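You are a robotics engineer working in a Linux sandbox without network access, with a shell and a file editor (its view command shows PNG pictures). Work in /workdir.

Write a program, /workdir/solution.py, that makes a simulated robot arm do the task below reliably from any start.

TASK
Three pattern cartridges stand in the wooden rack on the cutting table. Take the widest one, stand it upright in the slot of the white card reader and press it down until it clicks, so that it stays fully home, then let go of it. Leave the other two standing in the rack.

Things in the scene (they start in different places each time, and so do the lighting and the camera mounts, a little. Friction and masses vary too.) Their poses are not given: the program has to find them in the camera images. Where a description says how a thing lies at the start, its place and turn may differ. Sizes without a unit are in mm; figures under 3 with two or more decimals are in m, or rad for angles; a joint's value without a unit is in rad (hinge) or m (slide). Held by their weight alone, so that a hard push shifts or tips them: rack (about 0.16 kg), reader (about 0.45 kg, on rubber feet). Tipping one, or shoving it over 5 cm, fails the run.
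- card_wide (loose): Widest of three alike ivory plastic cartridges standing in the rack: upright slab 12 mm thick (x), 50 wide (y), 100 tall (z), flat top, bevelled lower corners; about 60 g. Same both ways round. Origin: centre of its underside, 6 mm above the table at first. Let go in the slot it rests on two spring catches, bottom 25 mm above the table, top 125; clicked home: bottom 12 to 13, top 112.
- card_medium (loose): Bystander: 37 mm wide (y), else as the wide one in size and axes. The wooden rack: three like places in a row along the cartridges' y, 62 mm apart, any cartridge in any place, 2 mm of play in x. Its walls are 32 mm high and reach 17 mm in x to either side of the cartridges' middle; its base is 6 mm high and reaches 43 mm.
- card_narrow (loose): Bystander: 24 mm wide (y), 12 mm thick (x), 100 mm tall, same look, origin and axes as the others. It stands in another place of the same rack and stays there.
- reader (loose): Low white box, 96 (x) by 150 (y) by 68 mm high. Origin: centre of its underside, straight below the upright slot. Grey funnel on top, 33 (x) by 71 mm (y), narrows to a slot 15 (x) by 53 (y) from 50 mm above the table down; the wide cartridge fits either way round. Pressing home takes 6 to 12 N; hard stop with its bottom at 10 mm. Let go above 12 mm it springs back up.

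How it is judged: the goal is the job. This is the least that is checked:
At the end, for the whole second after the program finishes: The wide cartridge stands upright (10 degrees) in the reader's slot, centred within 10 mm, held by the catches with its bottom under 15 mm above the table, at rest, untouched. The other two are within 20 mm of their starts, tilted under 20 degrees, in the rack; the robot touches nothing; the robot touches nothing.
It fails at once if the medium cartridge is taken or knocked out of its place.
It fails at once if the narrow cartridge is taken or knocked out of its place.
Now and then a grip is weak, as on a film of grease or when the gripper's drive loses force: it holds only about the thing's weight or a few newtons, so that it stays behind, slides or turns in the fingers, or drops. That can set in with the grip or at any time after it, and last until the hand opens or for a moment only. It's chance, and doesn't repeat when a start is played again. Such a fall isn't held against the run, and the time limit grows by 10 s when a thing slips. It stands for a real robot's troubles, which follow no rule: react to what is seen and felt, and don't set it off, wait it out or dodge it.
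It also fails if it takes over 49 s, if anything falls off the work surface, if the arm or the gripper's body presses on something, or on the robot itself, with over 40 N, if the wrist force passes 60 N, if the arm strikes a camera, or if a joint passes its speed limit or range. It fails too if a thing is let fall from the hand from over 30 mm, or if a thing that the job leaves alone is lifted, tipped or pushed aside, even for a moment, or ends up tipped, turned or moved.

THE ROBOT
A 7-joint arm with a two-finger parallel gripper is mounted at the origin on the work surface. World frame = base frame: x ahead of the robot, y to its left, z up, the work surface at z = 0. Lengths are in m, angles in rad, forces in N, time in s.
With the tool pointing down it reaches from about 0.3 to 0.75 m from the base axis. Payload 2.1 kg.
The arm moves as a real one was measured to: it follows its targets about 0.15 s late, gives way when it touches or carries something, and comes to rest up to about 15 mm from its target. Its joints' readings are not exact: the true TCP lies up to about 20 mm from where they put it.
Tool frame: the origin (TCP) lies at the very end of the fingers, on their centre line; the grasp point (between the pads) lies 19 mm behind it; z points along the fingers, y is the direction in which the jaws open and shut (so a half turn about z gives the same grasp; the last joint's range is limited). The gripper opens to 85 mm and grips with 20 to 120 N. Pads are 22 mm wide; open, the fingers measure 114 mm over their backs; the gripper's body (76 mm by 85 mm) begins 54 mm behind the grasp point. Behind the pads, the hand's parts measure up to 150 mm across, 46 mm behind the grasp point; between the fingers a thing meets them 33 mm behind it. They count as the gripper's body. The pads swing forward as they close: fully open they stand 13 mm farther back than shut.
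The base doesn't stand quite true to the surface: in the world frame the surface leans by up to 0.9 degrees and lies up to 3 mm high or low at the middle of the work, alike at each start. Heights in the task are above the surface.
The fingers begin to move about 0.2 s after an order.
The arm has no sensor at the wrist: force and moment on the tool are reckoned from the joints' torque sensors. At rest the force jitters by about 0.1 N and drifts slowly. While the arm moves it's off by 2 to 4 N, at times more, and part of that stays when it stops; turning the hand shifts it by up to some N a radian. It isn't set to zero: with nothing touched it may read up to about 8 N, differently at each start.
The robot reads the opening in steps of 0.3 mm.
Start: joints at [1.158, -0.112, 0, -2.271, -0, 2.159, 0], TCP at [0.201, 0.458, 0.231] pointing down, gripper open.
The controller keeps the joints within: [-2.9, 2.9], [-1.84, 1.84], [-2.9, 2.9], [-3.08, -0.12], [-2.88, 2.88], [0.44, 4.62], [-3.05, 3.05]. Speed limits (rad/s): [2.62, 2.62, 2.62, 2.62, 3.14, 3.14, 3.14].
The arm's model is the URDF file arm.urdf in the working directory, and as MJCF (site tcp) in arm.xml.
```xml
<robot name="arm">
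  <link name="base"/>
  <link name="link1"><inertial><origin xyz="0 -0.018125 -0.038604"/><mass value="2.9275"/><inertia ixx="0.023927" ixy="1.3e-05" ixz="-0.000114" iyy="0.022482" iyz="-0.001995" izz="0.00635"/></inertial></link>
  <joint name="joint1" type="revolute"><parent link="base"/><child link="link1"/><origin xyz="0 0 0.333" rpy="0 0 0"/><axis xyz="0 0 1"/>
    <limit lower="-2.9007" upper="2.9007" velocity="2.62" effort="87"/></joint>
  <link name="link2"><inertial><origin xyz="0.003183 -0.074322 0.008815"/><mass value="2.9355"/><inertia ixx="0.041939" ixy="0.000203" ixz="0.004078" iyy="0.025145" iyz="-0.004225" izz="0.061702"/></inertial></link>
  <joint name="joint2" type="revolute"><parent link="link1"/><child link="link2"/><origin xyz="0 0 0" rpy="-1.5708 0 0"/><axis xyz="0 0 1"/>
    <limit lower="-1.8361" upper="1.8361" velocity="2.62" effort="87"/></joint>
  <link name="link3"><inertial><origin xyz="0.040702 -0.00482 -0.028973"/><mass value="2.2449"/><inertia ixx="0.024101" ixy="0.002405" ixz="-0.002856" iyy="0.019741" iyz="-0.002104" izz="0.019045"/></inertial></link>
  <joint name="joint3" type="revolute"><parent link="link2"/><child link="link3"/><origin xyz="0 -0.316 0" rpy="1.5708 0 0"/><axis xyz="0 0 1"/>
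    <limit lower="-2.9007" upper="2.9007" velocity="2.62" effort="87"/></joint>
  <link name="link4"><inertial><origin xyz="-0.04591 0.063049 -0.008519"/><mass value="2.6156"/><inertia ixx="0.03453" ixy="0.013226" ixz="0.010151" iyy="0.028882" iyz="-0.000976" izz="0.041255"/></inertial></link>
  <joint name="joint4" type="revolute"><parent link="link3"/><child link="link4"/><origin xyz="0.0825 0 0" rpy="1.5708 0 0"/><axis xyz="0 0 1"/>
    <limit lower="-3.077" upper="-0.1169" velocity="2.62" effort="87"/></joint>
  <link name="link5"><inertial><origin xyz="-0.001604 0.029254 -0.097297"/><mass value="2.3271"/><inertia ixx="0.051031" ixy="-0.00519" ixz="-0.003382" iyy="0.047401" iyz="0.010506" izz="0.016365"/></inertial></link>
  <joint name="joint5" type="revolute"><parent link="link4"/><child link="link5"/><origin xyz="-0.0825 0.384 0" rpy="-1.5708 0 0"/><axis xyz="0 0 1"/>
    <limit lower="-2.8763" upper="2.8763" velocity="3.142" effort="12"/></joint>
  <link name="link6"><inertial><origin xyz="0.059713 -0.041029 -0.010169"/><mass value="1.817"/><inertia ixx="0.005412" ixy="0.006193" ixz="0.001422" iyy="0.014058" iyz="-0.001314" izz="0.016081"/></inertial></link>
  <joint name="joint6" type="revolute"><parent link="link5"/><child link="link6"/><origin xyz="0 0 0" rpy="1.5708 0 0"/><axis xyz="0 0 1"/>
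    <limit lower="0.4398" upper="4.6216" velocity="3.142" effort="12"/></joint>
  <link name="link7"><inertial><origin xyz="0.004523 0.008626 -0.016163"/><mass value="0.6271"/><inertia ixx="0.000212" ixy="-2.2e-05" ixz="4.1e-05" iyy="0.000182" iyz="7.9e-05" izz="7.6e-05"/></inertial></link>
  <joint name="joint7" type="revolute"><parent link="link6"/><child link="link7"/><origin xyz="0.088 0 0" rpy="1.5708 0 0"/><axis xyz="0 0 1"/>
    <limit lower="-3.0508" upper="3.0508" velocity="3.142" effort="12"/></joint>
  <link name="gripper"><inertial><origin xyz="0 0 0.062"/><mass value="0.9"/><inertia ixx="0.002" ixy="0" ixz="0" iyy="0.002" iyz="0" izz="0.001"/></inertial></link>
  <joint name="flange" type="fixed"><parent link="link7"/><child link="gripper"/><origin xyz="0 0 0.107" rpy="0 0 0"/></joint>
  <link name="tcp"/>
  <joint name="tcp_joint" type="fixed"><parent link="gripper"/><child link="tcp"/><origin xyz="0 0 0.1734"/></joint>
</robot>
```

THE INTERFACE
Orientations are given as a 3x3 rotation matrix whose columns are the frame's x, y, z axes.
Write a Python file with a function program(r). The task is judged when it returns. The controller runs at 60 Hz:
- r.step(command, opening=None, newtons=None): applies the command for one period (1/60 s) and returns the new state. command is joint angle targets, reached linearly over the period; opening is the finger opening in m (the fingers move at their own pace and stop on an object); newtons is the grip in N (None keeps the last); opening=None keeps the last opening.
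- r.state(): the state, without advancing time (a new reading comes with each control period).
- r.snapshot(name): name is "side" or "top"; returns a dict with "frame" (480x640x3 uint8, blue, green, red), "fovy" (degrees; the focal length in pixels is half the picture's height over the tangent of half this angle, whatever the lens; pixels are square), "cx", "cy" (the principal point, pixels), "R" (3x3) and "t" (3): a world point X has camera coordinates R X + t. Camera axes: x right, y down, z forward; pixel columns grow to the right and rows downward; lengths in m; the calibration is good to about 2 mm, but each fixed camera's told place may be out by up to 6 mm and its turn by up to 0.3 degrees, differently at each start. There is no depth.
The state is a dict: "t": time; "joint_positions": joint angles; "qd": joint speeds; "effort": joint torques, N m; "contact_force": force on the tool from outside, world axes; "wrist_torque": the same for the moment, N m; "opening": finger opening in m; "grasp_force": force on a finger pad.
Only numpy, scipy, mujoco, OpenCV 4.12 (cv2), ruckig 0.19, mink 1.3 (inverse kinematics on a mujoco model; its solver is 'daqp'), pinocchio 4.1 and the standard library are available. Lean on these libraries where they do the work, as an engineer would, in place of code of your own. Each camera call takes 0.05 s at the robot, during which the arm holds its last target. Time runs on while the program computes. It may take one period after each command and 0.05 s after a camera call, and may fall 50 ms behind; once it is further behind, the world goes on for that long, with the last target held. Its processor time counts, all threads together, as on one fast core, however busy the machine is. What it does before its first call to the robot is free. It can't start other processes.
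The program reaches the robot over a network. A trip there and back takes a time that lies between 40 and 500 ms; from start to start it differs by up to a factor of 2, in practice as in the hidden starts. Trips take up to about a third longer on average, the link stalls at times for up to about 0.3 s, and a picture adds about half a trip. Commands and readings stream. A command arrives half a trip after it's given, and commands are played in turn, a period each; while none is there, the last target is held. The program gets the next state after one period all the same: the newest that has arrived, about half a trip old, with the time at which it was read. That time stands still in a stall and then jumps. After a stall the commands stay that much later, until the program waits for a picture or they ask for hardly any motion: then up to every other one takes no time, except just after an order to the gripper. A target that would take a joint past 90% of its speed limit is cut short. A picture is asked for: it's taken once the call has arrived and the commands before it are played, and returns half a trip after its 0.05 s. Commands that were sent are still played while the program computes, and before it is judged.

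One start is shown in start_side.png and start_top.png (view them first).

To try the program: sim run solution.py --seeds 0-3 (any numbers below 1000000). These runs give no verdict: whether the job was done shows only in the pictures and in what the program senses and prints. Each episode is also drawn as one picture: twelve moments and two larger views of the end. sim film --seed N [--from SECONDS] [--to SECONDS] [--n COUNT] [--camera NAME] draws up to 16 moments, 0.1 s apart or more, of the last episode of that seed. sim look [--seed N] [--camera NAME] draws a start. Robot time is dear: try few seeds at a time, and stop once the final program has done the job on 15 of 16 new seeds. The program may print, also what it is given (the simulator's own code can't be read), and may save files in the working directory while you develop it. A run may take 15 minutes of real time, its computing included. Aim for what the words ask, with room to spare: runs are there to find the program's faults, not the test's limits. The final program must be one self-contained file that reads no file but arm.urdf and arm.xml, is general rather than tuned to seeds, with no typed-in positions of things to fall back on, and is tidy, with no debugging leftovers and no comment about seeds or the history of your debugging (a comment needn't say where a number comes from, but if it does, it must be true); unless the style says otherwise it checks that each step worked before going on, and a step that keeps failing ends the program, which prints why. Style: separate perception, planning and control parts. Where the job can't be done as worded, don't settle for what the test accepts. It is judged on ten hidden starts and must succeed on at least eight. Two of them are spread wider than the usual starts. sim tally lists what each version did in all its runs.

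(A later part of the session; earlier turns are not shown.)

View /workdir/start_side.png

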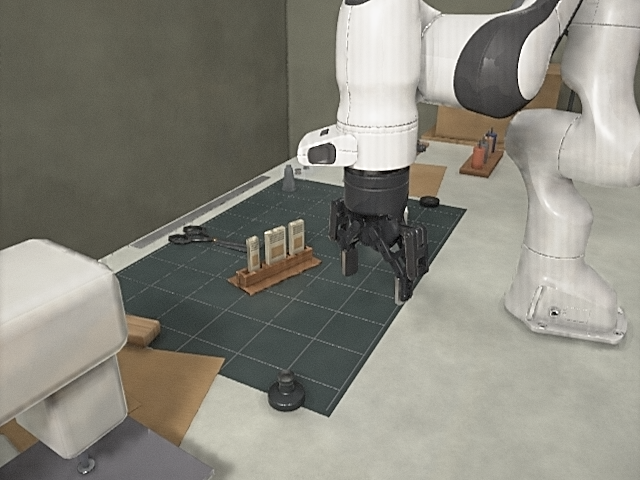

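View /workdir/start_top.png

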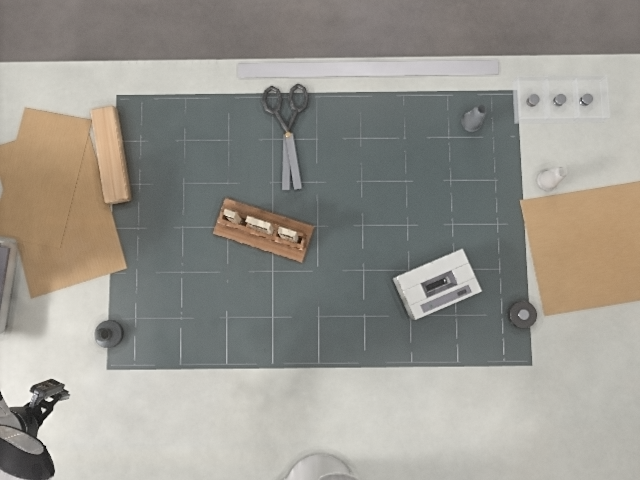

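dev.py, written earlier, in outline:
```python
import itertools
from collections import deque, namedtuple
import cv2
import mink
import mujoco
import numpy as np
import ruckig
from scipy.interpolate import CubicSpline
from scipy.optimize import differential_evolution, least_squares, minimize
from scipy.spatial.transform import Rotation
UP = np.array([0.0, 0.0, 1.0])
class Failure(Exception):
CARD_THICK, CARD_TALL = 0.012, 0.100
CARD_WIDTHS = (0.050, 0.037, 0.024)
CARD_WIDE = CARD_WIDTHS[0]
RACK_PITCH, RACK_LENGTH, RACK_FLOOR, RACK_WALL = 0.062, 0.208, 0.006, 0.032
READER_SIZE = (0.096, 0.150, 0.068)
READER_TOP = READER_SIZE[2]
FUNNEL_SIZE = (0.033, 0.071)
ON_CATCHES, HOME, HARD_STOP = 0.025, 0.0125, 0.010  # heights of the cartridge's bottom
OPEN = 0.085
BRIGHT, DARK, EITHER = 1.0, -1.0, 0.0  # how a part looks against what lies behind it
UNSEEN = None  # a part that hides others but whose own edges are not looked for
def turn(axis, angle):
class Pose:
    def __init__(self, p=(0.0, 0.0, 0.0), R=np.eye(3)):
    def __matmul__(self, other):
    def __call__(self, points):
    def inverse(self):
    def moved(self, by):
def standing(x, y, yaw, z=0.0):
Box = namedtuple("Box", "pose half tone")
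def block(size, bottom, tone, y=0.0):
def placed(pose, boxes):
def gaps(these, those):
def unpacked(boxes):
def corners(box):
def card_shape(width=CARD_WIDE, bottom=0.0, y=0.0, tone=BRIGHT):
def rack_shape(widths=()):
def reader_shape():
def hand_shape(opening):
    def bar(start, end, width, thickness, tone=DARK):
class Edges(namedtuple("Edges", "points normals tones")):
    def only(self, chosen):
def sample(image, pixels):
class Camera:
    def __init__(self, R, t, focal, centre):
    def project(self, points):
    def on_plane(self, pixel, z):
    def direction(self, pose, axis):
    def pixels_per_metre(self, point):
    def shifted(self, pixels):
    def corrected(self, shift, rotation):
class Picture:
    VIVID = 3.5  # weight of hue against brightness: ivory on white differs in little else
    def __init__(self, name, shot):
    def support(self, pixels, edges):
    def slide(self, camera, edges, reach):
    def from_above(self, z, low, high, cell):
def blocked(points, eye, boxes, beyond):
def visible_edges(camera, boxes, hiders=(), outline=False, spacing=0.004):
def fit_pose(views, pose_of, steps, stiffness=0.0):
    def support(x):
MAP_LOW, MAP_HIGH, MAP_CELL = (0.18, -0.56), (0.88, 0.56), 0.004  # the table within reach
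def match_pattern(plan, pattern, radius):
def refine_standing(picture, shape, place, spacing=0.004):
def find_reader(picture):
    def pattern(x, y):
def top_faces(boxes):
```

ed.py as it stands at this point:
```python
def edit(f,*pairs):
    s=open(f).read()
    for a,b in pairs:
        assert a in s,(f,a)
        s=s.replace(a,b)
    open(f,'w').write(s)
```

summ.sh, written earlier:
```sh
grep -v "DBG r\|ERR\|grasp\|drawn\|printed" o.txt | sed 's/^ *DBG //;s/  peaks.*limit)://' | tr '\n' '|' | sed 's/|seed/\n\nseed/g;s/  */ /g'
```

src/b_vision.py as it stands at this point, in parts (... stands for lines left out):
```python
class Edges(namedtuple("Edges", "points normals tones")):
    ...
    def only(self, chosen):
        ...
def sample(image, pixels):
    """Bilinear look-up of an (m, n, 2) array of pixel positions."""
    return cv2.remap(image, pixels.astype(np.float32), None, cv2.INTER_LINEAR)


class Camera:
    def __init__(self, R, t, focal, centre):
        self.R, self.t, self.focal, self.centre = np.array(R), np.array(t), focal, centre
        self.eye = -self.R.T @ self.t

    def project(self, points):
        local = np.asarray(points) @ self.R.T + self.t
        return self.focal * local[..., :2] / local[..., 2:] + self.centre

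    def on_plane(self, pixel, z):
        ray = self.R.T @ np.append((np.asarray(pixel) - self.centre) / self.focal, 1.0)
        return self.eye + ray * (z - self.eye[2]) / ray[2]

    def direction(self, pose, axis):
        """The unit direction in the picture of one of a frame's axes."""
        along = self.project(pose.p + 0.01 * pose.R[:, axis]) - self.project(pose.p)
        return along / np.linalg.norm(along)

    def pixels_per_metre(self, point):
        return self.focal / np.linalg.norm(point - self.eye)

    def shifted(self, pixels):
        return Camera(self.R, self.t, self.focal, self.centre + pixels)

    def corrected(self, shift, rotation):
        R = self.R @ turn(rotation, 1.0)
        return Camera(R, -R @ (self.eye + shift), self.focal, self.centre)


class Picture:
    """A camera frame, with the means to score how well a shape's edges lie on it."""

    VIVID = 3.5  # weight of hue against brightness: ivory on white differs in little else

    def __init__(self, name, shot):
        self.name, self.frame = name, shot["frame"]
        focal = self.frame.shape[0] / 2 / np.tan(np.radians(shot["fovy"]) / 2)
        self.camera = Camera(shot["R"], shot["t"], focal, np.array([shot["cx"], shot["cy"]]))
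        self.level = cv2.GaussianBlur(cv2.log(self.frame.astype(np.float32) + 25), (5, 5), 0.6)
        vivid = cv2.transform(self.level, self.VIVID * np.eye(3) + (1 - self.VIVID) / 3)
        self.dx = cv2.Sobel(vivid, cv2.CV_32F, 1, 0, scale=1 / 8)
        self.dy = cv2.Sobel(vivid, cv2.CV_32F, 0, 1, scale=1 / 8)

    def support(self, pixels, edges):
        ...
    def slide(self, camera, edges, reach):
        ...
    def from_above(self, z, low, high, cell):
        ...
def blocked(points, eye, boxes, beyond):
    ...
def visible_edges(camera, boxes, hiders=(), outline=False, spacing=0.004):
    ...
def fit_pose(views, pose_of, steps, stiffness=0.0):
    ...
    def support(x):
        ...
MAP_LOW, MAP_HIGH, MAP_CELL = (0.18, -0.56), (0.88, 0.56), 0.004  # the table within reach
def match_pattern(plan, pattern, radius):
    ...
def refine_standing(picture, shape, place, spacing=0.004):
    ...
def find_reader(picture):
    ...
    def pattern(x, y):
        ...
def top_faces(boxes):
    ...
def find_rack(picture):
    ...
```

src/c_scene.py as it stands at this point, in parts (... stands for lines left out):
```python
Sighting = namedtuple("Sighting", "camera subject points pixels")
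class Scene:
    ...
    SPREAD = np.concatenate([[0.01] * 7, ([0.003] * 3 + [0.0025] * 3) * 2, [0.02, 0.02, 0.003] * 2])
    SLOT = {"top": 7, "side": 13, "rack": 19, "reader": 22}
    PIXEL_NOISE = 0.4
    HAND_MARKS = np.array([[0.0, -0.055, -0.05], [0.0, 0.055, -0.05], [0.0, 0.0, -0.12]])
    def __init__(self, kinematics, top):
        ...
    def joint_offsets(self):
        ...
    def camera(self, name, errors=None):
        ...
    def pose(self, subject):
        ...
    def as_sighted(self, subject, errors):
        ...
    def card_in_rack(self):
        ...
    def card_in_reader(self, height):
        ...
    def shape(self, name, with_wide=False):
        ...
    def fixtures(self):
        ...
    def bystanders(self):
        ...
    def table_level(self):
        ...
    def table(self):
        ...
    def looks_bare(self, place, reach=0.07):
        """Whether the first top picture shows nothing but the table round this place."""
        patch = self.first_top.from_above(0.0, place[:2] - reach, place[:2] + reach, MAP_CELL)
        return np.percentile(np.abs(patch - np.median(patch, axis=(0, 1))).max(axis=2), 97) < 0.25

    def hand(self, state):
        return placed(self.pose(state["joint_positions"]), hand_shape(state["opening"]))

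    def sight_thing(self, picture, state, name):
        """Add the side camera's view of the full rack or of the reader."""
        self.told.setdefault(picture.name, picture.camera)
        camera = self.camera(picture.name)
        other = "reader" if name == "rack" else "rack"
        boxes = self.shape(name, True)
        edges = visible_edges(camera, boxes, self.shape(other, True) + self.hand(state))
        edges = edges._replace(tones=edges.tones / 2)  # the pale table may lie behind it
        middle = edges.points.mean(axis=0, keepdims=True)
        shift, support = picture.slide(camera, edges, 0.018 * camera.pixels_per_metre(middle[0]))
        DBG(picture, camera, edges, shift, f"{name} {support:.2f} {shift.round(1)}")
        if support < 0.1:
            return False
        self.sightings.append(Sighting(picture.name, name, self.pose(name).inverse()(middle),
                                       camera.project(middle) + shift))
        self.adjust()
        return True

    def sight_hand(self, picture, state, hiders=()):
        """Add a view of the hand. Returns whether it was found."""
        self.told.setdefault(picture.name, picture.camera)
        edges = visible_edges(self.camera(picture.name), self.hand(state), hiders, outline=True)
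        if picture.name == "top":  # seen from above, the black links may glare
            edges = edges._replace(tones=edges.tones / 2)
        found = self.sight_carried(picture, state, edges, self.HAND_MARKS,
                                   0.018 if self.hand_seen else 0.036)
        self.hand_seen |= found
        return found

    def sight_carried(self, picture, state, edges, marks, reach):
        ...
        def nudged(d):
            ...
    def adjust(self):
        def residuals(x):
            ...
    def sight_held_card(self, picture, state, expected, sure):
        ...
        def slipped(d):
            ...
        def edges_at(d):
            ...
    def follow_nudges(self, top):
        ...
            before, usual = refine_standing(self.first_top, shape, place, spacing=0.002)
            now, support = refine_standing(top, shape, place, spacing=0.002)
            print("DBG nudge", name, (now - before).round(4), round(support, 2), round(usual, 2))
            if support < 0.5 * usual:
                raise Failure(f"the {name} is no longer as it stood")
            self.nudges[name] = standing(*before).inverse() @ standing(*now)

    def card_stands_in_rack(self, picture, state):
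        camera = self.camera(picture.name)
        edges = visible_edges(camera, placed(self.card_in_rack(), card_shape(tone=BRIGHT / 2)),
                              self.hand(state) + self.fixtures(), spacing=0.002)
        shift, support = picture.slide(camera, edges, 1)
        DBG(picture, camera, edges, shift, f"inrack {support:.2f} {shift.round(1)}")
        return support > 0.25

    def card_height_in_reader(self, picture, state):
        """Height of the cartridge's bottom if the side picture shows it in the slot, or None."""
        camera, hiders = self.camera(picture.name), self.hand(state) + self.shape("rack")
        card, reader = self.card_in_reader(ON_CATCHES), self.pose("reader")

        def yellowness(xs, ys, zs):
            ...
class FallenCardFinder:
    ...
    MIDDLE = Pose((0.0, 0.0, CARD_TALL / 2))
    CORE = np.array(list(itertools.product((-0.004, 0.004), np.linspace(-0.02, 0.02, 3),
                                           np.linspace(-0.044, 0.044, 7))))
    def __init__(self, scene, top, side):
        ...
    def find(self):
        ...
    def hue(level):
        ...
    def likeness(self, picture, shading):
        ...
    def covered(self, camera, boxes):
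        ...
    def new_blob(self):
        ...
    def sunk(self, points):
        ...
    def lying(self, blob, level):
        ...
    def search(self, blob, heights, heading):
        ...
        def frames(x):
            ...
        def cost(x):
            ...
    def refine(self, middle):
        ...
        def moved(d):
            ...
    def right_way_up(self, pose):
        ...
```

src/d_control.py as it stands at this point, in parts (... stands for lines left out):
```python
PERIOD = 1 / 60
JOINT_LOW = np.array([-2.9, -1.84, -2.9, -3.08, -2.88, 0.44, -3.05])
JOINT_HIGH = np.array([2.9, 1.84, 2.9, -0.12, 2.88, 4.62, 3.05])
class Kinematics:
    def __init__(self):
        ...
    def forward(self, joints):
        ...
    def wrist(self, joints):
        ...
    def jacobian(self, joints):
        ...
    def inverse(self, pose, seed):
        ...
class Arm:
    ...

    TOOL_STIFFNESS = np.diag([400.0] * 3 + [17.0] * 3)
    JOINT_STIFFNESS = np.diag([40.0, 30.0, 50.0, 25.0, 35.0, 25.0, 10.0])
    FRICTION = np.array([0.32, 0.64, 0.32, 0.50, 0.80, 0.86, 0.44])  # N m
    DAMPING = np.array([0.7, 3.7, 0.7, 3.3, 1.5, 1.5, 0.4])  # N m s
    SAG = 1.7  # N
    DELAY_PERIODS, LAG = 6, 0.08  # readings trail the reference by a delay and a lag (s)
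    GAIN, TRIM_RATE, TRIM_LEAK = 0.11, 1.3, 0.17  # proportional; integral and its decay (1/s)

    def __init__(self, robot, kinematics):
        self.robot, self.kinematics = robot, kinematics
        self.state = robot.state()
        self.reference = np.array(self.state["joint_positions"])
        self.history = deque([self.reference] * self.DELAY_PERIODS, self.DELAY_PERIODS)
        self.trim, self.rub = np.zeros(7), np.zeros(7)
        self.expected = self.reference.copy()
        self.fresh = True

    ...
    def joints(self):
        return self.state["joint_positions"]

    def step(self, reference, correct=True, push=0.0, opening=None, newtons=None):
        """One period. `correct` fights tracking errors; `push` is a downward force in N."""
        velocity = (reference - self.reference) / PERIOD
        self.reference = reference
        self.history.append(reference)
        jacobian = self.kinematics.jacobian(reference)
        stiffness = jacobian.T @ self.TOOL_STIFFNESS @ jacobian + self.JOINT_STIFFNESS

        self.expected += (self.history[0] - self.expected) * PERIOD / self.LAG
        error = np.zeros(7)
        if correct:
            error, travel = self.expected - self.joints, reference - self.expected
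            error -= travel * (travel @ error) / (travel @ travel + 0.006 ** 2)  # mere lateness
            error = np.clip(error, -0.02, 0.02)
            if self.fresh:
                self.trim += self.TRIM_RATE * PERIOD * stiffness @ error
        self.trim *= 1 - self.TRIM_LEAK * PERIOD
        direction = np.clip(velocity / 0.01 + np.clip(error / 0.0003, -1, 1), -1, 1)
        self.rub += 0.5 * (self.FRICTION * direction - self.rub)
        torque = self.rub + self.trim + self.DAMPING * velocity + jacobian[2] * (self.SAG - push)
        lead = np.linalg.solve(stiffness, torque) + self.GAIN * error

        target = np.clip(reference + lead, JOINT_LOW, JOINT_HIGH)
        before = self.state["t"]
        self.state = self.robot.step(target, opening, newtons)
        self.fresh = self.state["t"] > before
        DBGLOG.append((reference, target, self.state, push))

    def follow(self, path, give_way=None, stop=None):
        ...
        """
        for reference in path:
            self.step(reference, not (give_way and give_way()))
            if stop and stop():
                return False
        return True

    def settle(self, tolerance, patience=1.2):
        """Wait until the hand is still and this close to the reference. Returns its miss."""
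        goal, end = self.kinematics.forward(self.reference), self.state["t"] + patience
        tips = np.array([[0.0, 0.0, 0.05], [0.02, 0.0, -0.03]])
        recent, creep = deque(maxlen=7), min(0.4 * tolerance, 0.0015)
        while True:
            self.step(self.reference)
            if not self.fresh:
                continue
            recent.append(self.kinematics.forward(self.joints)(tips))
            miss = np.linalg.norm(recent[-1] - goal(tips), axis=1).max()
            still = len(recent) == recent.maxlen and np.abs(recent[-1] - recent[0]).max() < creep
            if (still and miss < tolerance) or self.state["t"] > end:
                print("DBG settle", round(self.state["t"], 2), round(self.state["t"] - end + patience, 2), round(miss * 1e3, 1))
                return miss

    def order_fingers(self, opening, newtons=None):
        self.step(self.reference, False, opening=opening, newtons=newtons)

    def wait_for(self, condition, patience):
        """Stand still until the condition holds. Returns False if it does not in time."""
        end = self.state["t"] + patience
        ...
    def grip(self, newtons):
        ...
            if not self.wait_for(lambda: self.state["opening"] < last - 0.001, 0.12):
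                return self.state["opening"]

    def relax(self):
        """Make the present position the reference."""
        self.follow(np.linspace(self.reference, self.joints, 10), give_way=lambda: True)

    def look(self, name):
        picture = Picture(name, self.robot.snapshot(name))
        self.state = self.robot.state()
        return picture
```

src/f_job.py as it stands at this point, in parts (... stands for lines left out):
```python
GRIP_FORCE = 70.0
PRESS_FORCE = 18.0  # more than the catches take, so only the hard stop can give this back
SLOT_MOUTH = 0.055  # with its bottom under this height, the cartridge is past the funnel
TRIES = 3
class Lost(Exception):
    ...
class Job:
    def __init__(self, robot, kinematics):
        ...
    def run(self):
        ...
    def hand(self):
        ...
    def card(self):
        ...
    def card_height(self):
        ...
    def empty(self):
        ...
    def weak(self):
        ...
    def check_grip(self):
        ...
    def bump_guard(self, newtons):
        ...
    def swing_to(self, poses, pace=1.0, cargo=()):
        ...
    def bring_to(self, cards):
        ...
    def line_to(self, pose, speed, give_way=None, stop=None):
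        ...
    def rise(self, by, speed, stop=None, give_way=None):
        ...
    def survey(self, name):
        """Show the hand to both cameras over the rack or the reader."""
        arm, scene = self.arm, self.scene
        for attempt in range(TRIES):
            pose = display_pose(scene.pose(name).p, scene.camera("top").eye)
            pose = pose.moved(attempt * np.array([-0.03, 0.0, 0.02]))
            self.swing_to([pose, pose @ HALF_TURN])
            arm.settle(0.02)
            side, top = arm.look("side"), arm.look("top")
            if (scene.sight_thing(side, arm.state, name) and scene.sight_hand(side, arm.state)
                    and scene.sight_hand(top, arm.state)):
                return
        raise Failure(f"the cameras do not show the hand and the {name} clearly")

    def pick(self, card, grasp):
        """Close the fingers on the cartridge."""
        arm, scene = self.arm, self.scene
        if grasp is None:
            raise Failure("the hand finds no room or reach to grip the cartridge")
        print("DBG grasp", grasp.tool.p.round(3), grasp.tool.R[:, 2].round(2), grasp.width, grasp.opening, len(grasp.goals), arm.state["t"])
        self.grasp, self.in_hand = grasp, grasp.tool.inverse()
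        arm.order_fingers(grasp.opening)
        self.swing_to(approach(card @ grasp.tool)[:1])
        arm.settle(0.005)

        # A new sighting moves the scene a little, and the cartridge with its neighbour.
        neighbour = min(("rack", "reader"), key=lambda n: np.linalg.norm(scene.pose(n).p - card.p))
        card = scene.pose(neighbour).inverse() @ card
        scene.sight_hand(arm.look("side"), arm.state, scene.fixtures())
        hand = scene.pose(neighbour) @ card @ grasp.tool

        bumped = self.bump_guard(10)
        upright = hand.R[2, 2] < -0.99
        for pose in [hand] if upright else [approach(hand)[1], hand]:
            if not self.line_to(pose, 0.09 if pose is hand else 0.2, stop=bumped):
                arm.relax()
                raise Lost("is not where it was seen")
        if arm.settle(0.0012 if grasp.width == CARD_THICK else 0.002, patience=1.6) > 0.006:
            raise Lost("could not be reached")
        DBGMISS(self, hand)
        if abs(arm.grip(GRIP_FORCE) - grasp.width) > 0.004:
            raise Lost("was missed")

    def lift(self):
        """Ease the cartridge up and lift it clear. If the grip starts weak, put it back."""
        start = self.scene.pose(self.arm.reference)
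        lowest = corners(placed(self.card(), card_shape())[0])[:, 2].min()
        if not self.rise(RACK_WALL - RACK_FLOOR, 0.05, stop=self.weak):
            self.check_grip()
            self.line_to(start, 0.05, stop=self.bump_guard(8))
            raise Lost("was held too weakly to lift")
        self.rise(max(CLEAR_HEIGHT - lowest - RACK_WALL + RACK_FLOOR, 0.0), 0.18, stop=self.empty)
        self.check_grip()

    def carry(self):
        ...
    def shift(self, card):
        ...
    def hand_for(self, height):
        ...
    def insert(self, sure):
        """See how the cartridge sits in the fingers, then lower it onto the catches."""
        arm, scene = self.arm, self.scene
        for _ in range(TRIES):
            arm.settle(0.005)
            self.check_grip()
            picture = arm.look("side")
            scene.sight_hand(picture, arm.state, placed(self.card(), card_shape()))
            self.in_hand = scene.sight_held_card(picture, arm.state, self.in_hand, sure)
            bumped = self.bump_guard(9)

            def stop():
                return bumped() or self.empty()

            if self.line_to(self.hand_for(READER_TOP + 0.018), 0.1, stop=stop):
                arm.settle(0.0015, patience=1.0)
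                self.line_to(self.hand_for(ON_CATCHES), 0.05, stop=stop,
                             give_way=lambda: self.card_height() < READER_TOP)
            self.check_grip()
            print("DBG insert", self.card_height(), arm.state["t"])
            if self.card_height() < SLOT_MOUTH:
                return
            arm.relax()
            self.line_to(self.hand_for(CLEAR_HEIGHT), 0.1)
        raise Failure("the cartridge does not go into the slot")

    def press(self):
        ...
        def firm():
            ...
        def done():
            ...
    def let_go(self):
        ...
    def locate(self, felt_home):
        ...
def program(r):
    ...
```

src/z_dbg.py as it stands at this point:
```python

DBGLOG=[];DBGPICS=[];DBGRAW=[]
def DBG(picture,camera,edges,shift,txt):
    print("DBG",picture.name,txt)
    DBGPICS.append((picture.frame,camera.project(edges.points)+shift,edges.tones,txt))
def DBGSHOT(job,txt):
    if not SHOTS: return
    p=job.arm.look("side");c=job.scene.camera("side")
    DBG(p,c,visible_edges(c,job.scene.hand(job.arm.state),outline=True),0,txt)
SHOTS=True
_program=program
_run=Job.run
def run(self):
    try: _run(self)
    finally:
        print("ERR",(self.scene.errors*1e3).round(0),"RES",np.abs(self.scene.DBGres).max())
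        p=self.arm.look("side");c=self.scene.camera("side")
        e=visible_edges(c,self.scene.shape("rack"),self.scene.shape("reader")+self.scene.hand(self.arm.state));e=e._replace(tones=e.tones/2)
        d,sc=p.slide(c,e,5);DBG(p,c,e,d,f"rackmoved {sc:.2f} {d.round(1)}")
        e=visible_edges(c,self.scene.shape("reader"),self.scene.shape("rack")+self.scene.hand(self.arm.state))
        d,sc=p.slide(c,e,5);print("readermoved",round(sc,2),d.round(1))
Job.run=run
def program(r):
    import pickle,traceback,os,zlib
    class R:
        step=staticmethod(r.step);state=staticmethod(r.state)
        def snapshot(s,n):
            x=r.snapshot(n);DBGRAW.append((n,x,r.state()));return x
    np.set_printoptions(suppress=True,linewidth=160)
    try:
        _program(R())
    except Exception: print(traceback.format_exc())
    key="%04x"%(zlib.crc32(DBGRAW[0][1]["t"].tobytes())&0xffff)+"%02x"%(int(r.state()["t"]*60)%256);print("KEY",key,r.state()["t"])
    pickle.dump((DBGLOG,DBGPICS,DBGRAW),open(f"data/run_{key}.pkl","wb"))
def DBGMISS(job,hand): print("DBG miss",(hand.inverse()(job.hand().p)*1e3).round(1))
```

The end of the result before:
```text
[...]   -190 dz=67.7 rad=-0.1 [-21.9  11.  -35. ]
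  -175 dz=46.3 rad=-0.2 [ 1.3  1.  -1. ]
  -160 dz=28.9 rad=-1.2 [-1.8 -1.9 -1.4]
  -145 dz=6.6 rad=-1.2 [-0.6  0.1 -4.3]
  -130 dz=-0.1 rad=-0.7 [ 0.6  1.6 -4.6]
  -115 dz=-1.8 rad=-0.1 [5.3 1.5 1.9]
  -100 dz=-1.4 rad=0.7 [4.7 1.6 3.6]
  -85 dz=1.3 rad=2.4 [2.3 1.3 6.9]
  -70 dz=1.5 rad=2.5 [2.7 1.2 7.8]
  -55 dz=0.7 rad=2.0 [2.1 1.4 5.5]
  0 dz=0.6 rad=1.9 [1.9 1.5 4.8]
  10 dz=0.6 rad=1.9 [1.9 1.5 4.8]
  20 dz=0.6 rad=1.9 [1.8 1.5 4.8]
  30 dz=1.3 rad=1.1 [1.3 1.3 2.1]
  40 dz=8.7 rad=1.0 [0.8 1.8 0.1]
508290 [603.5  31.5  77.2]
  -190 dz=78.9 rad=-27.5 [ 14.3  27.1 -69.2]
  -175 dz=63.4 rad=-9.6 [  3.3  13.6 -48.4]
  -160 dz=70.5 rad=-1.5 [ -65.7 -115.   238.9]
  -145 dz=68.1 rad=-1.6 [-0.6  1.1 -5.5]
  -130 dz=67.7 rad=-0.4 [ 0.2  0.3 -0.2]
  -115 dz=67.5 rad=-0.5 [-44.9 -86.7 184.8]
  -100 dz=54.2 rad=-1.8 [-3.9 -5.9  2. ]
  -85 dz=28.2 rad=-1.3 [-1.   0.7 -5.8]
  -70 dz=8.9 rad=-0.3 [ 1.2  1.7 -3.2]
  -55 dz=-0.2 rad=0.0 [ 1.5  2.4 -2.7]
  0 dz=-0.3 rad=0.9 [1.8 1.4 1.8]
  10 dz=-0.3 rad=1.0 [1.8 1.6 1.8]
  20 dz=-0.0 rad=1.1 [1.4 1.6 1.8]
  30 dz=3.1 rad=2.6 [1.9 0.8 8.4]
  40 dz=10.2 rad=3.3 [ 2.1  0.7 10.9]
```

```bash
cd /workdir; cat > t12.py <<'E'
import sys,pickle
from dev import *
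np.set_printoptions(precision=1,suppress=True,linewidth=200)
K=Kinematics()
for key in sys.argv[1:]:
    L,_,raw=pickle.load(open(f'data/run_{key}.pkl','rb'));T=np.array([l[2]['t'] for l in L]);o=[]
    for k in (1,2,3,4,5,6):
        s=raw[k][2];b=raw[k-1][2] if k in(2,4) else L[np.searchsorted(T,s['t']-1e-6)-1][2]
        o.append(f"{s['t']-b['t']:.2f}s {np.linalg.norm(K.forward(s['joint_positions']).p-K.forward(b['joint_positions']).p)*1e3:.1f}mm v{np.linalg.norm(K.jacobian(s['joint_positions'])[:3]@s['qd'])*1e3:.0f}")
    print(key,o)
E
python t12.py $(grep KEY o.txt | awk '{print $2}') feaa2e efb5ea b36ecf 985de9
```

```text
ef95cf ['0.15s 1.6mm v12', '0.12s 1.5mm v9', '0.12s 6.7mm v62', '0.12s 5.9mm v25', '0.16s 1.5mm v30', '0.27s 0.4mm v2']
f6d205 ['0.16s 1.1mm v10', '0.12s 0.8mm v5', '0.14s 6.5mm v46', '0.12s 3.0mm v9', '0.16s 0.8mm v6', '0.13s 0.9mm v8']
508290 ['0.13s 1.2mm v11', '0.12s 0.9mm v4', '0.14s 8.1mm v70', '0.10s 5.1mm v28', '0.16s 0.8mm v12', '0.31s 5.3mm v10']
cc01f2 ['0.16s 10.5mm v60', '0.16s 3.9mm v7', '0.21s 0.1mm v2', '0.16s 0.1mm v1', '0.16s 0.4mm v2', '0.26s 4.3mm v2']
feaa2e ['0.27s 2.6mm v4', '0.14s 0.1mm v1', '0.15s 7.8mm v51', '0.14s 4.2mm v9', '0.27s 0.7mm v1', '0.22s 2.3mm v3']
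efb5ea ['0.18s 9.3mm v53', '0.13s 3.8mm v7', '0.15s 6.0mm v47', '0.14s 4.4mm v12', '0.29s 2.6mm v29', '0.17s 5.0mm v3']
b36ecf ['0.16s 7.0mm v45', '0.12s 3.5mm v9', '0.16s 4.8mm v42', '0.13s 3.5mm v7', '0.14s 3.8mm v39', '0.34s 4.7mm v14']
985de9 ['0.25s 6.3mm v14', '0.12s 0.8mm v1', '0.14s 6.2mm v48', '0.13s 3.2mm v1', '0.13s 2.5mm v28', '0.17s 4.5mm v12']
```

```bash
cd /workdir; python - <<'E'
from ed import edit
import re
edit('src/b_vision.py',('''    def __init__(self, name, shot):
        self.name, self.frame = name, shot["frame"]''','''    def __init__(self, name, shot, state):
        self.name, self.frame, self.state = name, shot["frame"], state'''),("A camera frame, with the means to score how well a shape's edges lie on it.","A camera frame and the robot's state then. Scores how well a shape's edges lie on it."))
s=open('src/c_scene.py').read()
s=s.replace("picture, state, ","picture, ").replace("picture, state)","picture)").replace("self.hand(state)","self.hand(picture.state)").replace('''state["joint_positions"]''','''picture.state["joint_positions"]''').replace('''placed(self.pose(picture.state["joint_positions"]), hand_shape(state''','''placed(self.pose(state["joint_positions"]), hand_shape(state''')
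open('src/c_scene.py','w').write(s)
s=open('src/f_job.py').read()
s=s.replace(", arm.state, ",", ").replace(", arm.state)",")")
s=re.sub(r" *arm\.settle\(0\.02\)\n","",s);s=re.sub(r" *arm\.settle\(0\.005\)\n","",s)
s=s.replace('''            self.check_grip()
            picture = arm.look("side")
''','''            picture = arm.look("side")
            self.check_grip()
''')
open('src/f_job.py','w').write(s)
s=open('src/d_control.py').read()
a=s.index("    def settle");b=s.index("    def order_fingers")
s=s[:a]+'''    def settle(self, tolerance, patience):
        """Steer until the hand is still and this close to the reference. Returns its miss."""
        goal, end = self.kinematics.forward(self.reference), self.state["t"] + patience
        while True:
            self.step(self.reference)
            miss = np.linalg.norm(self.probed[-1] - goal(self.PROBES), axis=1).max()
            if (self.still() and miss < tolerance) or self.state["t"] > end:
                print("DBG settle", round(self.state["t"], 2), round(self.state["t"] - end + patience, 2), round(miss * 1e3, 1))
                return miss

    def still(self):
        return np.ptp(self.probed, axis=0).max() < 5e-4

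'''+s[b:]
a=s.index("    def look")
s=s[:a]+'''    def look(self, name):
        """Take a picture, once the arm has come to rest."""
        if self.driven:
            arrival = self.state["t"] + 0.3
            while self.state["t"] < arrival:
                self.step(self.reference)
            self.wait_for(self.still, 1.5)
            self.driven = False
        shot = self.robot.snapshot(name)
        self.state = self.robot.state()
        return Picture(name, shot, self.state)
'''
s=s.replace('''        self.fresh = self.state["t"] > before
''','''        self.fresh, self.driven = self.state["t"] > before, True
        if self.fresh:
            self.probed.append(self.kinematics.forward(self.joints)(self.PROBES))
''').replace('''        self.fresh = True
''','''        self.probed = deque([kinematics.forward(self.joints)(self.PROBES)], 8)
        self.fresh = True  # the latest reading is a new one
        self.driven = False  # commands have been sent since the last picture
''').replace('''its decay (1/s)
''','''its decay (1/s)
    PROBES = np.array([[0.0, 0.0, 0.05], [0.02, 0.0, -0.03]])  # tool points watched for motion
''')
open('src/d_control.py','w').write(s)
s=open('src/z_dbg.py').read()
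a=s.index("def DBGSHOT");b=s.index("_program=program")
open('src/z_dbg.py','w').write(s[:a]+s[b:])
E
cat > build.sh <<'E'
cat src/*.py > dev.py
cat src/[a-f]*.py | grep -v DBG > solution.py
E
sh build.sh; sim run dev.py --seeds 28-30 > o.txt; sh summ.sh; echo; python t12.py $(grep KEY o.txt | awk '{print $2}'); cat solution.py | sed -n '300,700p'; awk 'length>100{print FILENAME": "FNR}' solution.py
```

```text
seed 28: ran (23.12 s, 0.46 s of it while the program computed)| {'wrist_N': 21.24, 'joint_speed': 0.67}|side reader 0.54 [ 0.5 -0.7]|side hand 0.44 [-2.4 2.3] 0.013|top hand 0.25 [-4. 1.6] -0.000|side rack 0.45 [-1. 2.]|side hand 0.31 [1.6 1.1] -0.016|top hand 0.36 [0.1 0.8] 0.017|side hand 0.27 [-0.3 0.8] -0.011|settle 8.46 0.16 0.6|miss [-0.4 -0.1 0.3]|side hand 0.45 [0.3 0.4] 0.005|side held 0.32 [-0.001 -0.002 0.039]|side hand 0.33 [ 0.9 -0.3] -0.014|settle 15.51 0.89 1.4|insert 0.026234114875541954 17.1083|pressed [-0.00039758 0.00020963 0.0080462 ] 16.199999999999974 True 19.1917|side inslot 0.38 h=0.007 far=0.25| The wide cartridge is home in the reader.|side rackmoved 0.48 [0. 0.1]| readermoved 0.52 [-0.2 -0.1]| KEY 8bfd1c 21.8083

seed 29: ran (22.15 s, 0.37 s of it while the program computed)| {'wrist_N': 10.87, 'joint_speed': 0.71}|side reader 0.53 [1.5 2.1]|side hand 0.43 [-2.1 3.4] 0.005|top hand 0.26 [-2.2 0.7] 0.006|side rack 0.40 [-1.9 2.4]|side hand 0.41 [ 2.5 -0.3] -0.023|top hand 0.38 [-0.9 0.4] 0.020|side hand 0.41 [0.5 0.5] -0.022|settle 8.51 0.16 0.4|miss [ 0.3 0.1 -0. ]|side hand 0.43 [0.2 0.5] 0.003|side held 0.30 [ 0.001 0. -0.042]|side hand 0.30 [0.5 0.1] 0.005|settle 15.14 0.53 1.5|insert 0.024888471950979853 16.7667|pressed [-0.00120005 -0.00028124 0.00946058] 8.400000000000002 True 18.2167|side inslot 0.29 h=0.012 far=0.17| The wide cartridge is home in the reader.|side rackmoved 0.39 [-0.1 -0.1]| readermoved 0.44 [-0.1 0. ]| KEY 4968e1 20.8167

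seed 30: ran (23.16 s, 0.56 s of it while the program computed)| {'wrist_N': 19.31, 'joint_speed': 0.71}|side reader 0.54 [-3.9 -2.2]|side hand 0.46 [-2.5 1.4] 0.010|top hand 0.22 [-2.2 2.6] 0.018|side rack 0.42 [-1.6 3.6]|side hand 0.37 [2.5 0.9] -0.022|top hand 0.36 [1.5 1.1] 0.013|side hand 0.35 [0.5 1.6] -0.018|settle 9.05 0.43 1.2|miss [ 0.6 0.5 -0.8]|side hand 0.48 [-0.3 -0. ] -0.006|side held 0.46 [ 0.001 0.002 -0.015]|side hand 0.47 [ 0.6 -0. ] -0.022|settle 15.57 0.37 1.5|insert 0.02517751417100781 17.1833|pressed [-0.00031178 -0.00059501 0.01140799] 12.599999999999987 True 19.1167|side inslot 0.39 h=0.010 far=0.28| The wide cartridge is home in the reader.|side rackmoved 0.42 [-0.5 -0.1]| readermoved 0.45 [0.2 0. ]| KEY 600c1a 21.7833|3 run|
8bfd1c ['0.12s 0.1mm v1', '0.12s 0.0mm v1', '0.12s 0.0mm v3', '0.11s 0.0mm v2', '0.13s 0.0mm v1', '0.12s 0.0mm v2']
4968e1 ['0.13s 0.0mm v3', '0.12s 0.0mm v1', '0.15s 0.0mm v1', '0.11s 0.0mm v1', '0.13s 0.0mm v1', '0.13s 0.0mm v1']
600c1a ['0.12s 0.0mm v2', '0.15s 0.0mm v3', '0.21s 0.0mm v2', '0.14s 0.0mm v4', '0.12s 0.0mm v1', '0.12s 0.0mm v1']
        pose = pose_of(x * steps)
        return np.mean([picture.support(camera.project(pose(points))[None], edges)[0]
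                        for (picture, camera, edges), points in zip(views, local)])

    result = minimize(lambda x: np.sum(stiffness * x ** 2) - support(x), 0 * steps,
                      method="Nelder-Mead",
                      options={"initial_simplex": np.vstack([0 * steps, np.eye(len(steps))]),
                               "xatol": 0.04, "fatol": 1e-3, "maxfev": 40 * len(steps)})
    return result.x * steps, float(support(result.x))


MAP_LOW, MAP_HIGH, MAP_CELL = (0.18, -0.56), (0.88, 0.56), 0.004  # the table within reach


def match_pattern(plan, pattern, radius):
    """Place and yaw at which pattern(x, y) best correlates with a map from above."""
    ticks = np.arange(-round(radius / MAP_CELL), round(radius / MAP_CELL) + 1) * MAP_CELL
    x, y = np.meshgrid(ticks, ticks, indexing="ij")
    best = (-1.0,)
    for yaw in np.radians(np.arange(-90, 90, 6)):
        c, s = np.cos(yaw), np.sin(yaw)
        template = pattern(np.abs(c * x + s * y), np.abs(c * y - s * x)).astype(np.float32)
        _, score, _, (column, row) = cv2.minMaxLoc(
            cv2.matchTemplate(plan, template, cv2.TM_CCOEFF_NORMED))
        best = max(best, (score, MAP_LOW[0] + row * MAP_CELL + ticks[-1],
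                          MAP_LOW[1] + column * MAP_CELL + ticks[-1], yaw))
    return best[0], np.array(best[1:])


def refine_standing(picture, shape, place, spacing=0.004):
    """Refine (x, y, yaw) of a shape that stands on the table."""
    camera = picture.camera
    edges = visible_edges(camera, placed(standing(*place), shape), spacing=spacing)
    shift, _ = picture.slide(camera, edges, 4)
    middle = edges.points.mean(axis=0)
    place = place + camera.on_plane(camera.project(middle) + shift, middle[2]) - middle
    edges = visible_edges(camera, placed(standing(*place), shape), spacing=spacing)
    change, support = fit_pose([(picture, camera, edges)],
                               lambda d: standing(*(place + d)), (0.002, 0.002, 0.03))
    return place + change, support


def find_reader(picture):
    """(x, y, yaw) of the white box with the dark funnel, from the top picture."""
    def pattern(x, y):
        lid = (x < READER_SIZE[0] / 2) & (y < READER_SIZE[1] / 2)
        return lid & ~((x < FUNNEL_SIZE[0] / 2) & (y < FUNNEL_SIZE[1] / 2))

    whiteness = picture.from_above(READER_TOP, MAP_LOW, MAP_HIGH, MAP_CELL)[..., 0].copy()
    match, place = match_pattern(whiteness, pattern, 0.085)
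    for _ in range(2):
        place, support = refine_standing(picture, reader_shape(), place)
    if match < 0.4 or support < 0.25:
        raise Failure("the reader was not found in the top picture")
    return place


def top_faces(boxes):
    return [box._replace(pose=box.pose.moved(UP * box.half[2]), half=box.half * (1, 1, 0))
            for box in boxes]


def find_rack(picture):
    """(x, y, yaw) of the brown rack and its cartridges' widths, from the top picture."""
    plan = picture.from_above(RACK_FLOOR, MAP_LOW, MAP_HIGH, MAP_CELL)
    redness = np.clip(plan[..., 2] - plan[..., 1], 0.0, 0.25)
    match, rough = match_pattern(redness, lambda x, y: (x < 0.043) & (y < RACK_LENGTH / 2), 0.11)
    if match < 0.5:
        raise Failure("the rack was not found in the top picture")
    rough, _ = refine_standing(picture, rack_shape()[:1], rough)

    ranking = []
    for widths in itertools.permutations(CARD_WIDTHS):
        tops = top_faces(rack_shape(widths)[2:])
        place, support = refine_standing(picture, tops, rough, spacing=0.002)
        edges = visible_edges(picture.camera, placed(standing(*place), tops), spacing=0.002)
        row = picture.camera.direction(standing(*place), 1)
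        ends = edges.only(np.abs(edges.normals @ row) > 0.7)  # the edges that tell the widths
        support += picture.support(picture.camera.project(ends.points)[None], ends)[0]
        ranking.append((support / 2, widths, place))
    support, widths, place = max(ranking, key=lambda entry: entry[0])
    rival = max(score for score, other, _ in ranking
                if other.index(CARD_WIDE) != widths.index(CARD_WIDE))
    if support < max(0.15, rival + 0.03):
        raise Failure("the top picture does not show which cartridge is the widest")
    return place, widths


# --------------------------------------------------------------------------------------
# Perception: the scene
# --------------------------------------------------------------------------------------

Sighting = namedtuple("Sighting", "camera subject points pixels")


class Scene:
    """Where the rack, the reader and the hand are, in one frame that all pictures agree on.

    Joint readings and camera mounts are both a little off. Their errors are estimated
    together with the things' places from everything sighted so far.
    """

    # Spread of each unknown: joint offsets, two cameras (place, turn), rack, reader.
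    SPREAD = np.concatenate([[0.01] * 7, ([0.003] * 3 + [0.0025] * 3) * 2, [0.02, 0.02, 0.003] * 2])
    SLOT = {"top": 7, "side": 13, "rack": 19, "reader": 22}
    PIXEL_NOISE = 0.4
    HAND_MARKS = np.array([[0.0, -0.055, -0.05], [0.0, 0.055, -0.05], [0.0, 0.0, -0.12]])

    def __init__(self, kinematics, top):
        self.kinematics = kinematics
        self.first_top = top
        self.told = {"top": top.camera}
        self.errors = np.zeros(len(self.SPREAD))
        self.sightings = []
        self.hand_seen = False
        rack, self.widths = find_rack(top)
        self.first = {"rack": standing(*rack), "reader": standing(*find_reader(top))}
        self.nudges = {"rack": Pose(), "reader": Pose()}  # how each has moved since
        for name, height in (("rack", RACK_FLOOR + CARD_TALL), ("reader", READER_TOP)):
            point = np.array([[0.0, 0.0, height]])
            self.sightings.append(
                Sighting("top", name, point, top.camera.project(self.first[name](point))))

    @property
    def joint_offsets(self):
        return self.errors[:7]

    def camera(self, name, errors=None):
        errors = self.errors if errors is None else errors
        return self.told[name].corrected(*errors[self.SLOT[name]:][:6].reshape(2, 3))

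    def pose(self, subject):
        """Pose of "rack" or "reader", or of the hand for a vector of joint readings."""
        if isinstance(subject, str):
            return self.as_sighted(subject, self.errors) @ self.nudges[subject]
        return self.as_sighted(subject, self.errors)

    def as_sighted(self, subject, errors):
        if isinstance(subject, str):
            return self.first[subject].moved(errors[self.SLOT[subject]:][:3])
        return self.kinematics.forward(subject + errors[:7])

    def card_in_rack(self):
        y = (self.widths.index(CARD_WIDE) - 1) * RACK_PITCH
        return self.pose("rack") @ Pose((0.0, y, RACK_FLOOR))

    def card_in_reader(self, height):
        return self.pose("reader") @ Pose((0.0, 0.0, height))

    def shape(self, name, with_wide=False):
        if name == "reader":
            return placed(self.pose(name), reader_shape())
        widths = [w if with_wide or w != CARD_WIDE else None for w in self.widths]
        return placed(self.pose(name), rack_shape(widths))

    def fixtures(self):
        return self.shape("rack") + self.shape("reader")

    def bystanders(self):
        return self.shape("rack")[2:]

    def table_level(self):
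        return (self.pose("rack").p[2] + self.pose("reader").p[2]) / 2

    def table(self):
        return block((3.0, 3.0, 0.1), self.table_level() - 0.1, UNSEEN)

    def looks_bare(self, place, reach=0.07):
        """Whether the first top picture shows nothing but the table round this place."""
        patch = self.first_top.from_above(0.0, place[:2] - reach, place[:2] + reach, MAP_CELL)
        return np.percentile(np.abs(patch - np.median(patch, axis=(0, 1))).max(axis=2), 97) < 0.25

    def hand(self, state):
        return placed(self.pose(state["joint_positions"]), hand_shape(state["opening"]))

    def sight_thing(self, picture, name):
        """Add the side camera's view of the full rack or of the reader."""
        self.told.setdefault(picture.name, picture.camera)
        camera = self.camera(picture.name)
        other = "reader" if name == "rack" else "rack"
        boxes = self.shape(name, True)
        edges = visible_edges(camera, boxes, self.shape(other, True) + self.hand(picture.state))
        edges = edges._replace(tones=edges.tones / 2)  # the pale table may lie behind it
        middle = edges.points.mean(axis=0, keepdims=True)
        shift, support = picture.slide(camera, edges, 0.018 * camera.pixels_per_metre(middle[0]))
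        if support < 0.1:
            return False
        self.sightings.append(Sighting(picture.name, name, self.pose(name).inverse()(middle),
                                       camera.project(middle) + shift))
        self.adjust()
        return True

    def sight_hand(self, picture, hiders=()):
        """Add a view of the hand. Returns whether it was found."""
        self.told.setdefault(picture.name, picture.camera)
        edges = visible_edges(self.camera(picture.name), self.hand(picture.state), hiders, outline=True)
        if picture.name == "top":  # seen from above, the black links may glare
            edges = edges._replace(tones=edges.tones / 2)
        found = self.sight_carried(picture, edges, self.HAND_MARKS,
                                   0.018 if self.hand_seen else 0.036)
        self.hand_seen |= found
        return found

    def sight_carried(self, picture, edges, marks, reach):
        """Find edges that move with the hand, and note where that puts the tool-frame marks."""
        camera, joints = self.camera(picture.name), picture.state["joint_positions"]
        pose = self.pose(joints)
        middle = pose(marks).mean(axis=0)
        scale = camera.pixels_per_metre(middle)
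        camera = camera.shifted(picture.slide(camera, edges, reach * scale)[0])
        sight_line = (middle - camera.eye) / np.linalg.norm(middle - camera.eye)

        def nudged(d):
            across = camera.R.T @ (d[0], d[1], 0.0) / scale
            return Pose(middle + across, turn(sight_line, d[2])) @ pose.moved(-middle)

        change, support = fit_pose([(picture, camera, edges)], nudged, (0.7, 0.7, 0.02))
        if support < 0.13:
            return False
        self.sightings.append(
            Sighting(picture.name, joints, marks, camera.project(nudged(change)(marks))))
        self.adjust()
        return True

    def adjust(self):
        def residuals(x):
            errors = x * self.SPREAD
            cameras = {name: self.camera(name, errors) for name in self.told}
            misses = np.concatenate([
                cameras[s.camera].project(self.as_sighted(s.subject, errors)(s.points)) - s.pixels
                for s in self.sightings]).ravel() / self.PIXEL_NOISE
            return np.append(misses / (1 + (misses / 3) ** 2) ** 0.25, x)  # softens outliers

        result = least_squares(residuals, self.errors / self.SPREAD, ftol=1e-2, method="lm",
                               x_scale=1.0)
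        self.errors = result.x * self.SPREAD

    def sight_held_card(self, picture, expected, sure):
        """The cartridge's pose in the tool frame, `expected` unless it is seen to differ.

        `sure` says that `expected` was exact when the fingers closed.
        """
        camera, hand = self.camera(picture.name), self.pose(picture.state["joint_positions"])
        hiders = self.hand(picture.state) + self.fixtures()
        pivot, jaws = np.array([0.0, 0.0, -0.019]), np.array([0.0, 1.0, 0.0])
        along = expected.R[:, 2]

        def slipped(d):
            slide = Pose(d[0] * np.cross(jaws, along) + d[1] * along - pivot)
            return hand @ Pose(pivot, turn(jaws, d[2])) @ slide @ expected

        def edges_at(d):
            return visible_edges(camera, placed(slipped(d), card_shape(tone=EITHER)), hiders,
                                 spacing=0.003)

        best, best_score = None, -1.0
        slides = np.arange(-0.036, 0.02, 0.002)
        for roll in np.radians(np.arange(-45, 46, 2.5)):
            edges = edges_at((0.0, 0.0, roll))
            points = edges.points + slides[:, None, None] * slipped((0.0, 0.0, roll)).R[:, 2]
            scores = picture.support(camera.project(points), edges) - 0.05 * abs(roll) - abs(slides)
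            if scores.max() > best_score:
                best, best_score = np.array([0.0, slides[scores.argmax()], roll]), scores.max()
        change, support = fit_pose([(picture, camera, edges_at(best))], lambda d: slipped(best + d),
                                   (0.002, 0.002, 0.03), np.array([0.01, 0.0, 0.005]) * sure)
        slide = np.array([0.0, best[1] + change[1], 0.0])
        if support < 0.22:
            return expected
        if not sure or support > picture.slide(camera, edges_at(slide), 1)[1] + 0.07:
            return hand.inverse() @ slipped(best + change)
        # It has not turned, so it is one more mark to calibrate the hand by.
        in_hand = hand.inverse() @ slipped(slide)
        self.sight_carried(picture, edges_at(slide), in_hand([0.0 * UP, 0.07 * UP]), 0.005)
        return in_hand

    def follow_nudges(self, top):
        """Note how far the rack and the reader have moved since the first top picture."""
        others = [w if w != CARD_WIDE else None for w in self.widths]
        for name, shape in (("rack", top_faces(rack_shape(others)[2:])), ("reader", reader_shape())):
            first = self.first[name]
            place = np.array([*first.p[:2], np.arctan2(first.R[1, 0], first.R[0, 0])])
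            before, usual = refine_standing(self.first_top, shape, place, spacing=0.002)
            now, support = refine_standing(top, shape, place, spacing=0.002)
            if support < 0.5 * usual:
                raise Failure(f"the {name} is no longer as it stood")
            self.nudges[name] = standing(*before).inverse() @ standing(*now)

    def card_stands_in_rack(self, picture):
        camera = self.camera(picture.name)
        edges = visible_edges(camera, placed(self.card_in_rack(), card_shape(tone=BRIGHT / 2)),
                              self.hand(picture.state) + self.fixtures(), spacing=0.002)
        shift, support = picture.slide(camera, edges, 1)
        return support > 0.25

    def card_height_in_reader(self, picture):
        """Height of the cartridge's bottom if the side picture shows it in the slot, or None."""
        camera, hiders = self.camera(picture.name), self.hand(picture.state) + self.shape("rack")
        card, reader = self.card_in_reader(ON_CATCHES), self.pose("reader")

        def yellowness(xs, ys, zs):
            pixels = camera.project(reader(list(itertools.product(xs, ys, zs))))
            return np.median(sample(picture.level, pixels[None])[0] @ (-1.0, 0.5, 0.5))

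        over_slot = yellowness([0.0], np.linspace(-0.018, 0.018, 7), np.linspace(0.07, 0.085, 5))
        if over_slot < yellowness([-0.03, 0.03], np.linspace(-0.06, 0.06, 9), [READER_TOP]) + 0.04:
            return None
        edges = visible_edges(camera, self.shape("reader"), hiders + placed(card, card_shape()))
        camera = camera.shifted(picture.slide(camera, edges, 3)[0])  # it may have been nudged
        edges = visible_edges(camera, placed(card, card_shape(tone=EITHER)), hiders, spacing=0.002)
        edges = edges.only(edges.points[:, 2] > card.p[2] + CARD_TALL - 0.02)
        tries = np.array(list(itertools.product(np.arange(-0.003, 0.0031, 0.001), [0.0],
                                                np.arange(-0.018, 0.03, 0.001))))
        scores = picture.support(camera.project(edges.points + (tries @ card.R.T)[:, None]), edges)
        height = ON_CATCHES + tries[scores.argmax(), 2]
        return height if scores.max() > 0.2 else None


class FallenCardFinder:
    """Finds the wide cartridge wherever it lies or leans, from both cameras' pictures."""

    MIDDLE = Pose((0.0, 0.0, CARD_TALL / 2))
    CORE = np.array(list(itertools.product((-0.004, 0.004), np.linspace(-0.02, 0.02, 3),
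                                           np.linspace(-0.044, 0.044, 7))))

    def __init__(self, scene, top, side):
        self.scene, self.top, self.side = scene, top, side
        self.top_camera, self.side_camera = scene.camera("top"), scene.camera("side")
        self.bystanders = scene.bystanders()
        hollows = (placed(scene.card_in_rack(), [block((0.018, 0.056, 0.03), 0.0, UNSEEN)])
                   + placed(scene.card_in_reader(HOME), [block((*FUNNEL_SIZE, 0.06), 0.0, UNSEEN)]))
        self.solids = unpacked([scene.table()] + scene.fixtures() + hollows)
        spots = self.top_camera.project([box.pose.p for box in top_faces(self.bystanders)])
        self.ivory = sample(top.level, spots[None])[0].mean(axis=0)
        # Where the rack or the reader may hide the cartridge, the side picture is neutral.
        hidden = self.covered(self.side_camera, scene.fixtures())
        self.side_ivory = np.maximum(self.likeness(side, 0.9), 0.3 * hidden).astype(np.float32)
        self.side_ivory[self.covered(self.side_camera, self.bystanders)] = 0.4

    def find(self):
        """The cartridge's pose, or None."""
        blob = self.new_blob()
        if blob is None:
            return None
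        table = self.scene.table_level()
        guesses = [self.lying(blob, table + level) for level in (0.0, RACK_FLOOR, READER_TOP)]
        guesses += [self.search(blob, heights, heading) for heights in ((0.0, 0.045), (0.045, 0.13))
                    for heading in np.arange(4) * np.pi / 2]
        fits = [self.refine(guess) for guess in guesses]
        middle, support = self.refine(max(fits, key=lambda fit: fit[1])[0])
        pose = middle @ self.MIDDLE.inverse()
        return self.right_way_up(pose) if support > 0.28 else None

    @staticmethod
    def hue(level):
        return np.stack([level[..., 2] - level[..., 1], level[..., 1] - level[..., 0]], axis=-1)

    def likeness(self, picture, shading):
        """From 0 to 1, how much each pixel looks like the cartridges' plastic."""
        tint = (self.hue(picture.level) - self.hue(self.ivory)) / (0.05, 0.07)
        shade = np.minimum(picture.level[..., 1] - self.ivory[1], 0.0) / shading
        return np.exp(-(np.sum(tint ** 2, axis=2) + shade ** 2) / 2)

    def covered(self, camera, boxes):
        mask = np.zeros(self.top.frame.shape[:2], np.uint8)
        for box in boxes:
            outline = cv2.convexHull(np.round(camera.project(corners(box))).astype(np.int32))
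            cv2.fillConvexPoly(mask, outline, 1)
        return cv2.dilate(mask, np.ones((3, 3))) > 0

    def new_blob(self):
        """Outline in the top picture of the largest ivory patch that was not there at first."""
        change = self.top.level - self.scene.first_top.level
        change -= np.median(change[::8, ::8], axis=(0, 1))
        changed = (np.linalg.norm(self.hue(change), axis=2) > 0.04) | (np.abs(change[..., 1]) > 0.2)
        changed |= self.covered(self.top_camera, placed(self.scene.card_in_rack(), card_shape()))
        mask = (changed & (self.likeness(self.top, 0.35) > 0.5)
                & ~self.covered(self.top_camera, self.bystanders)).astype(np.uint8)
        for operation, size in ((cv2.MORPH_CLOSE, 3), (cv2.MORPH_OPEN, 3), (cv2.MORPH_CLOSE, 17)):
            mask = cv2.morphologyEx(mask, operation, np.ones((size, size)))
        blobs = []
        for contour in cv2.findContours(mask, cv2.RETR_EXTERNAL, cv2.CHAIN_APPROX_SIMPLE)[0]:
            hull = cv2.convexHull(contour)[:, 0]
            place = self.top_camera.on_plane(hull.mean(axis=0), 0.0)[:2]
            if 80 < cv2.contourArea(hull) < 2500 and (MAP_LOW < place).all() and (place < MAP_HIGH).all():
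                blobs.append(hull)
        return max(blobs, key=cv2.contourArea, default=None)

    def sunk(self, points):
        """Mean depth by which each set of points lies in a solid, the two hollows aside."""
        R, p, half = self.solids
        local = (points.reshape(-1, 3) - p[:, None]) @ R
        inside = (half[:, None] - np.abs(local)).min(axis=2)
        depth = np.where(inside[-2:].max(axis=0) > 0, 0.0, inside[:-2].max(axis=0))
        return np.clip(depth, 0.0, 0.005).reshape(points.shape[:-1]).mean(axis=-1)

    def lying(self, blob, level):
        """Pose of the middle of a cartridge that lies flat at this level and fills the blob."""
        a, b, c, _ = [self.top_camera.on_plane(pixel, level + CARD_THICK / 2)
                      for pixel in cv2.boxPoints(cv2.minAreaRect(blob))]
        along = max(b - a, c - b, key=np.linalg.norm)
        return Pose((a + c) / 2, turn(UP, np.arctan2(along[1], along[0])) @ turn((0, 1, 0), np.pi / 2))
solution.py: 495
solution.py: 578
solution.py: 683
solution.py: 700
solution.py: 734
solution.py: 750
solution.py: 752
solution.py: 951
solution.py: 1056
solution.py: 1081
solution.py: 1106
solution.py: 1127
```

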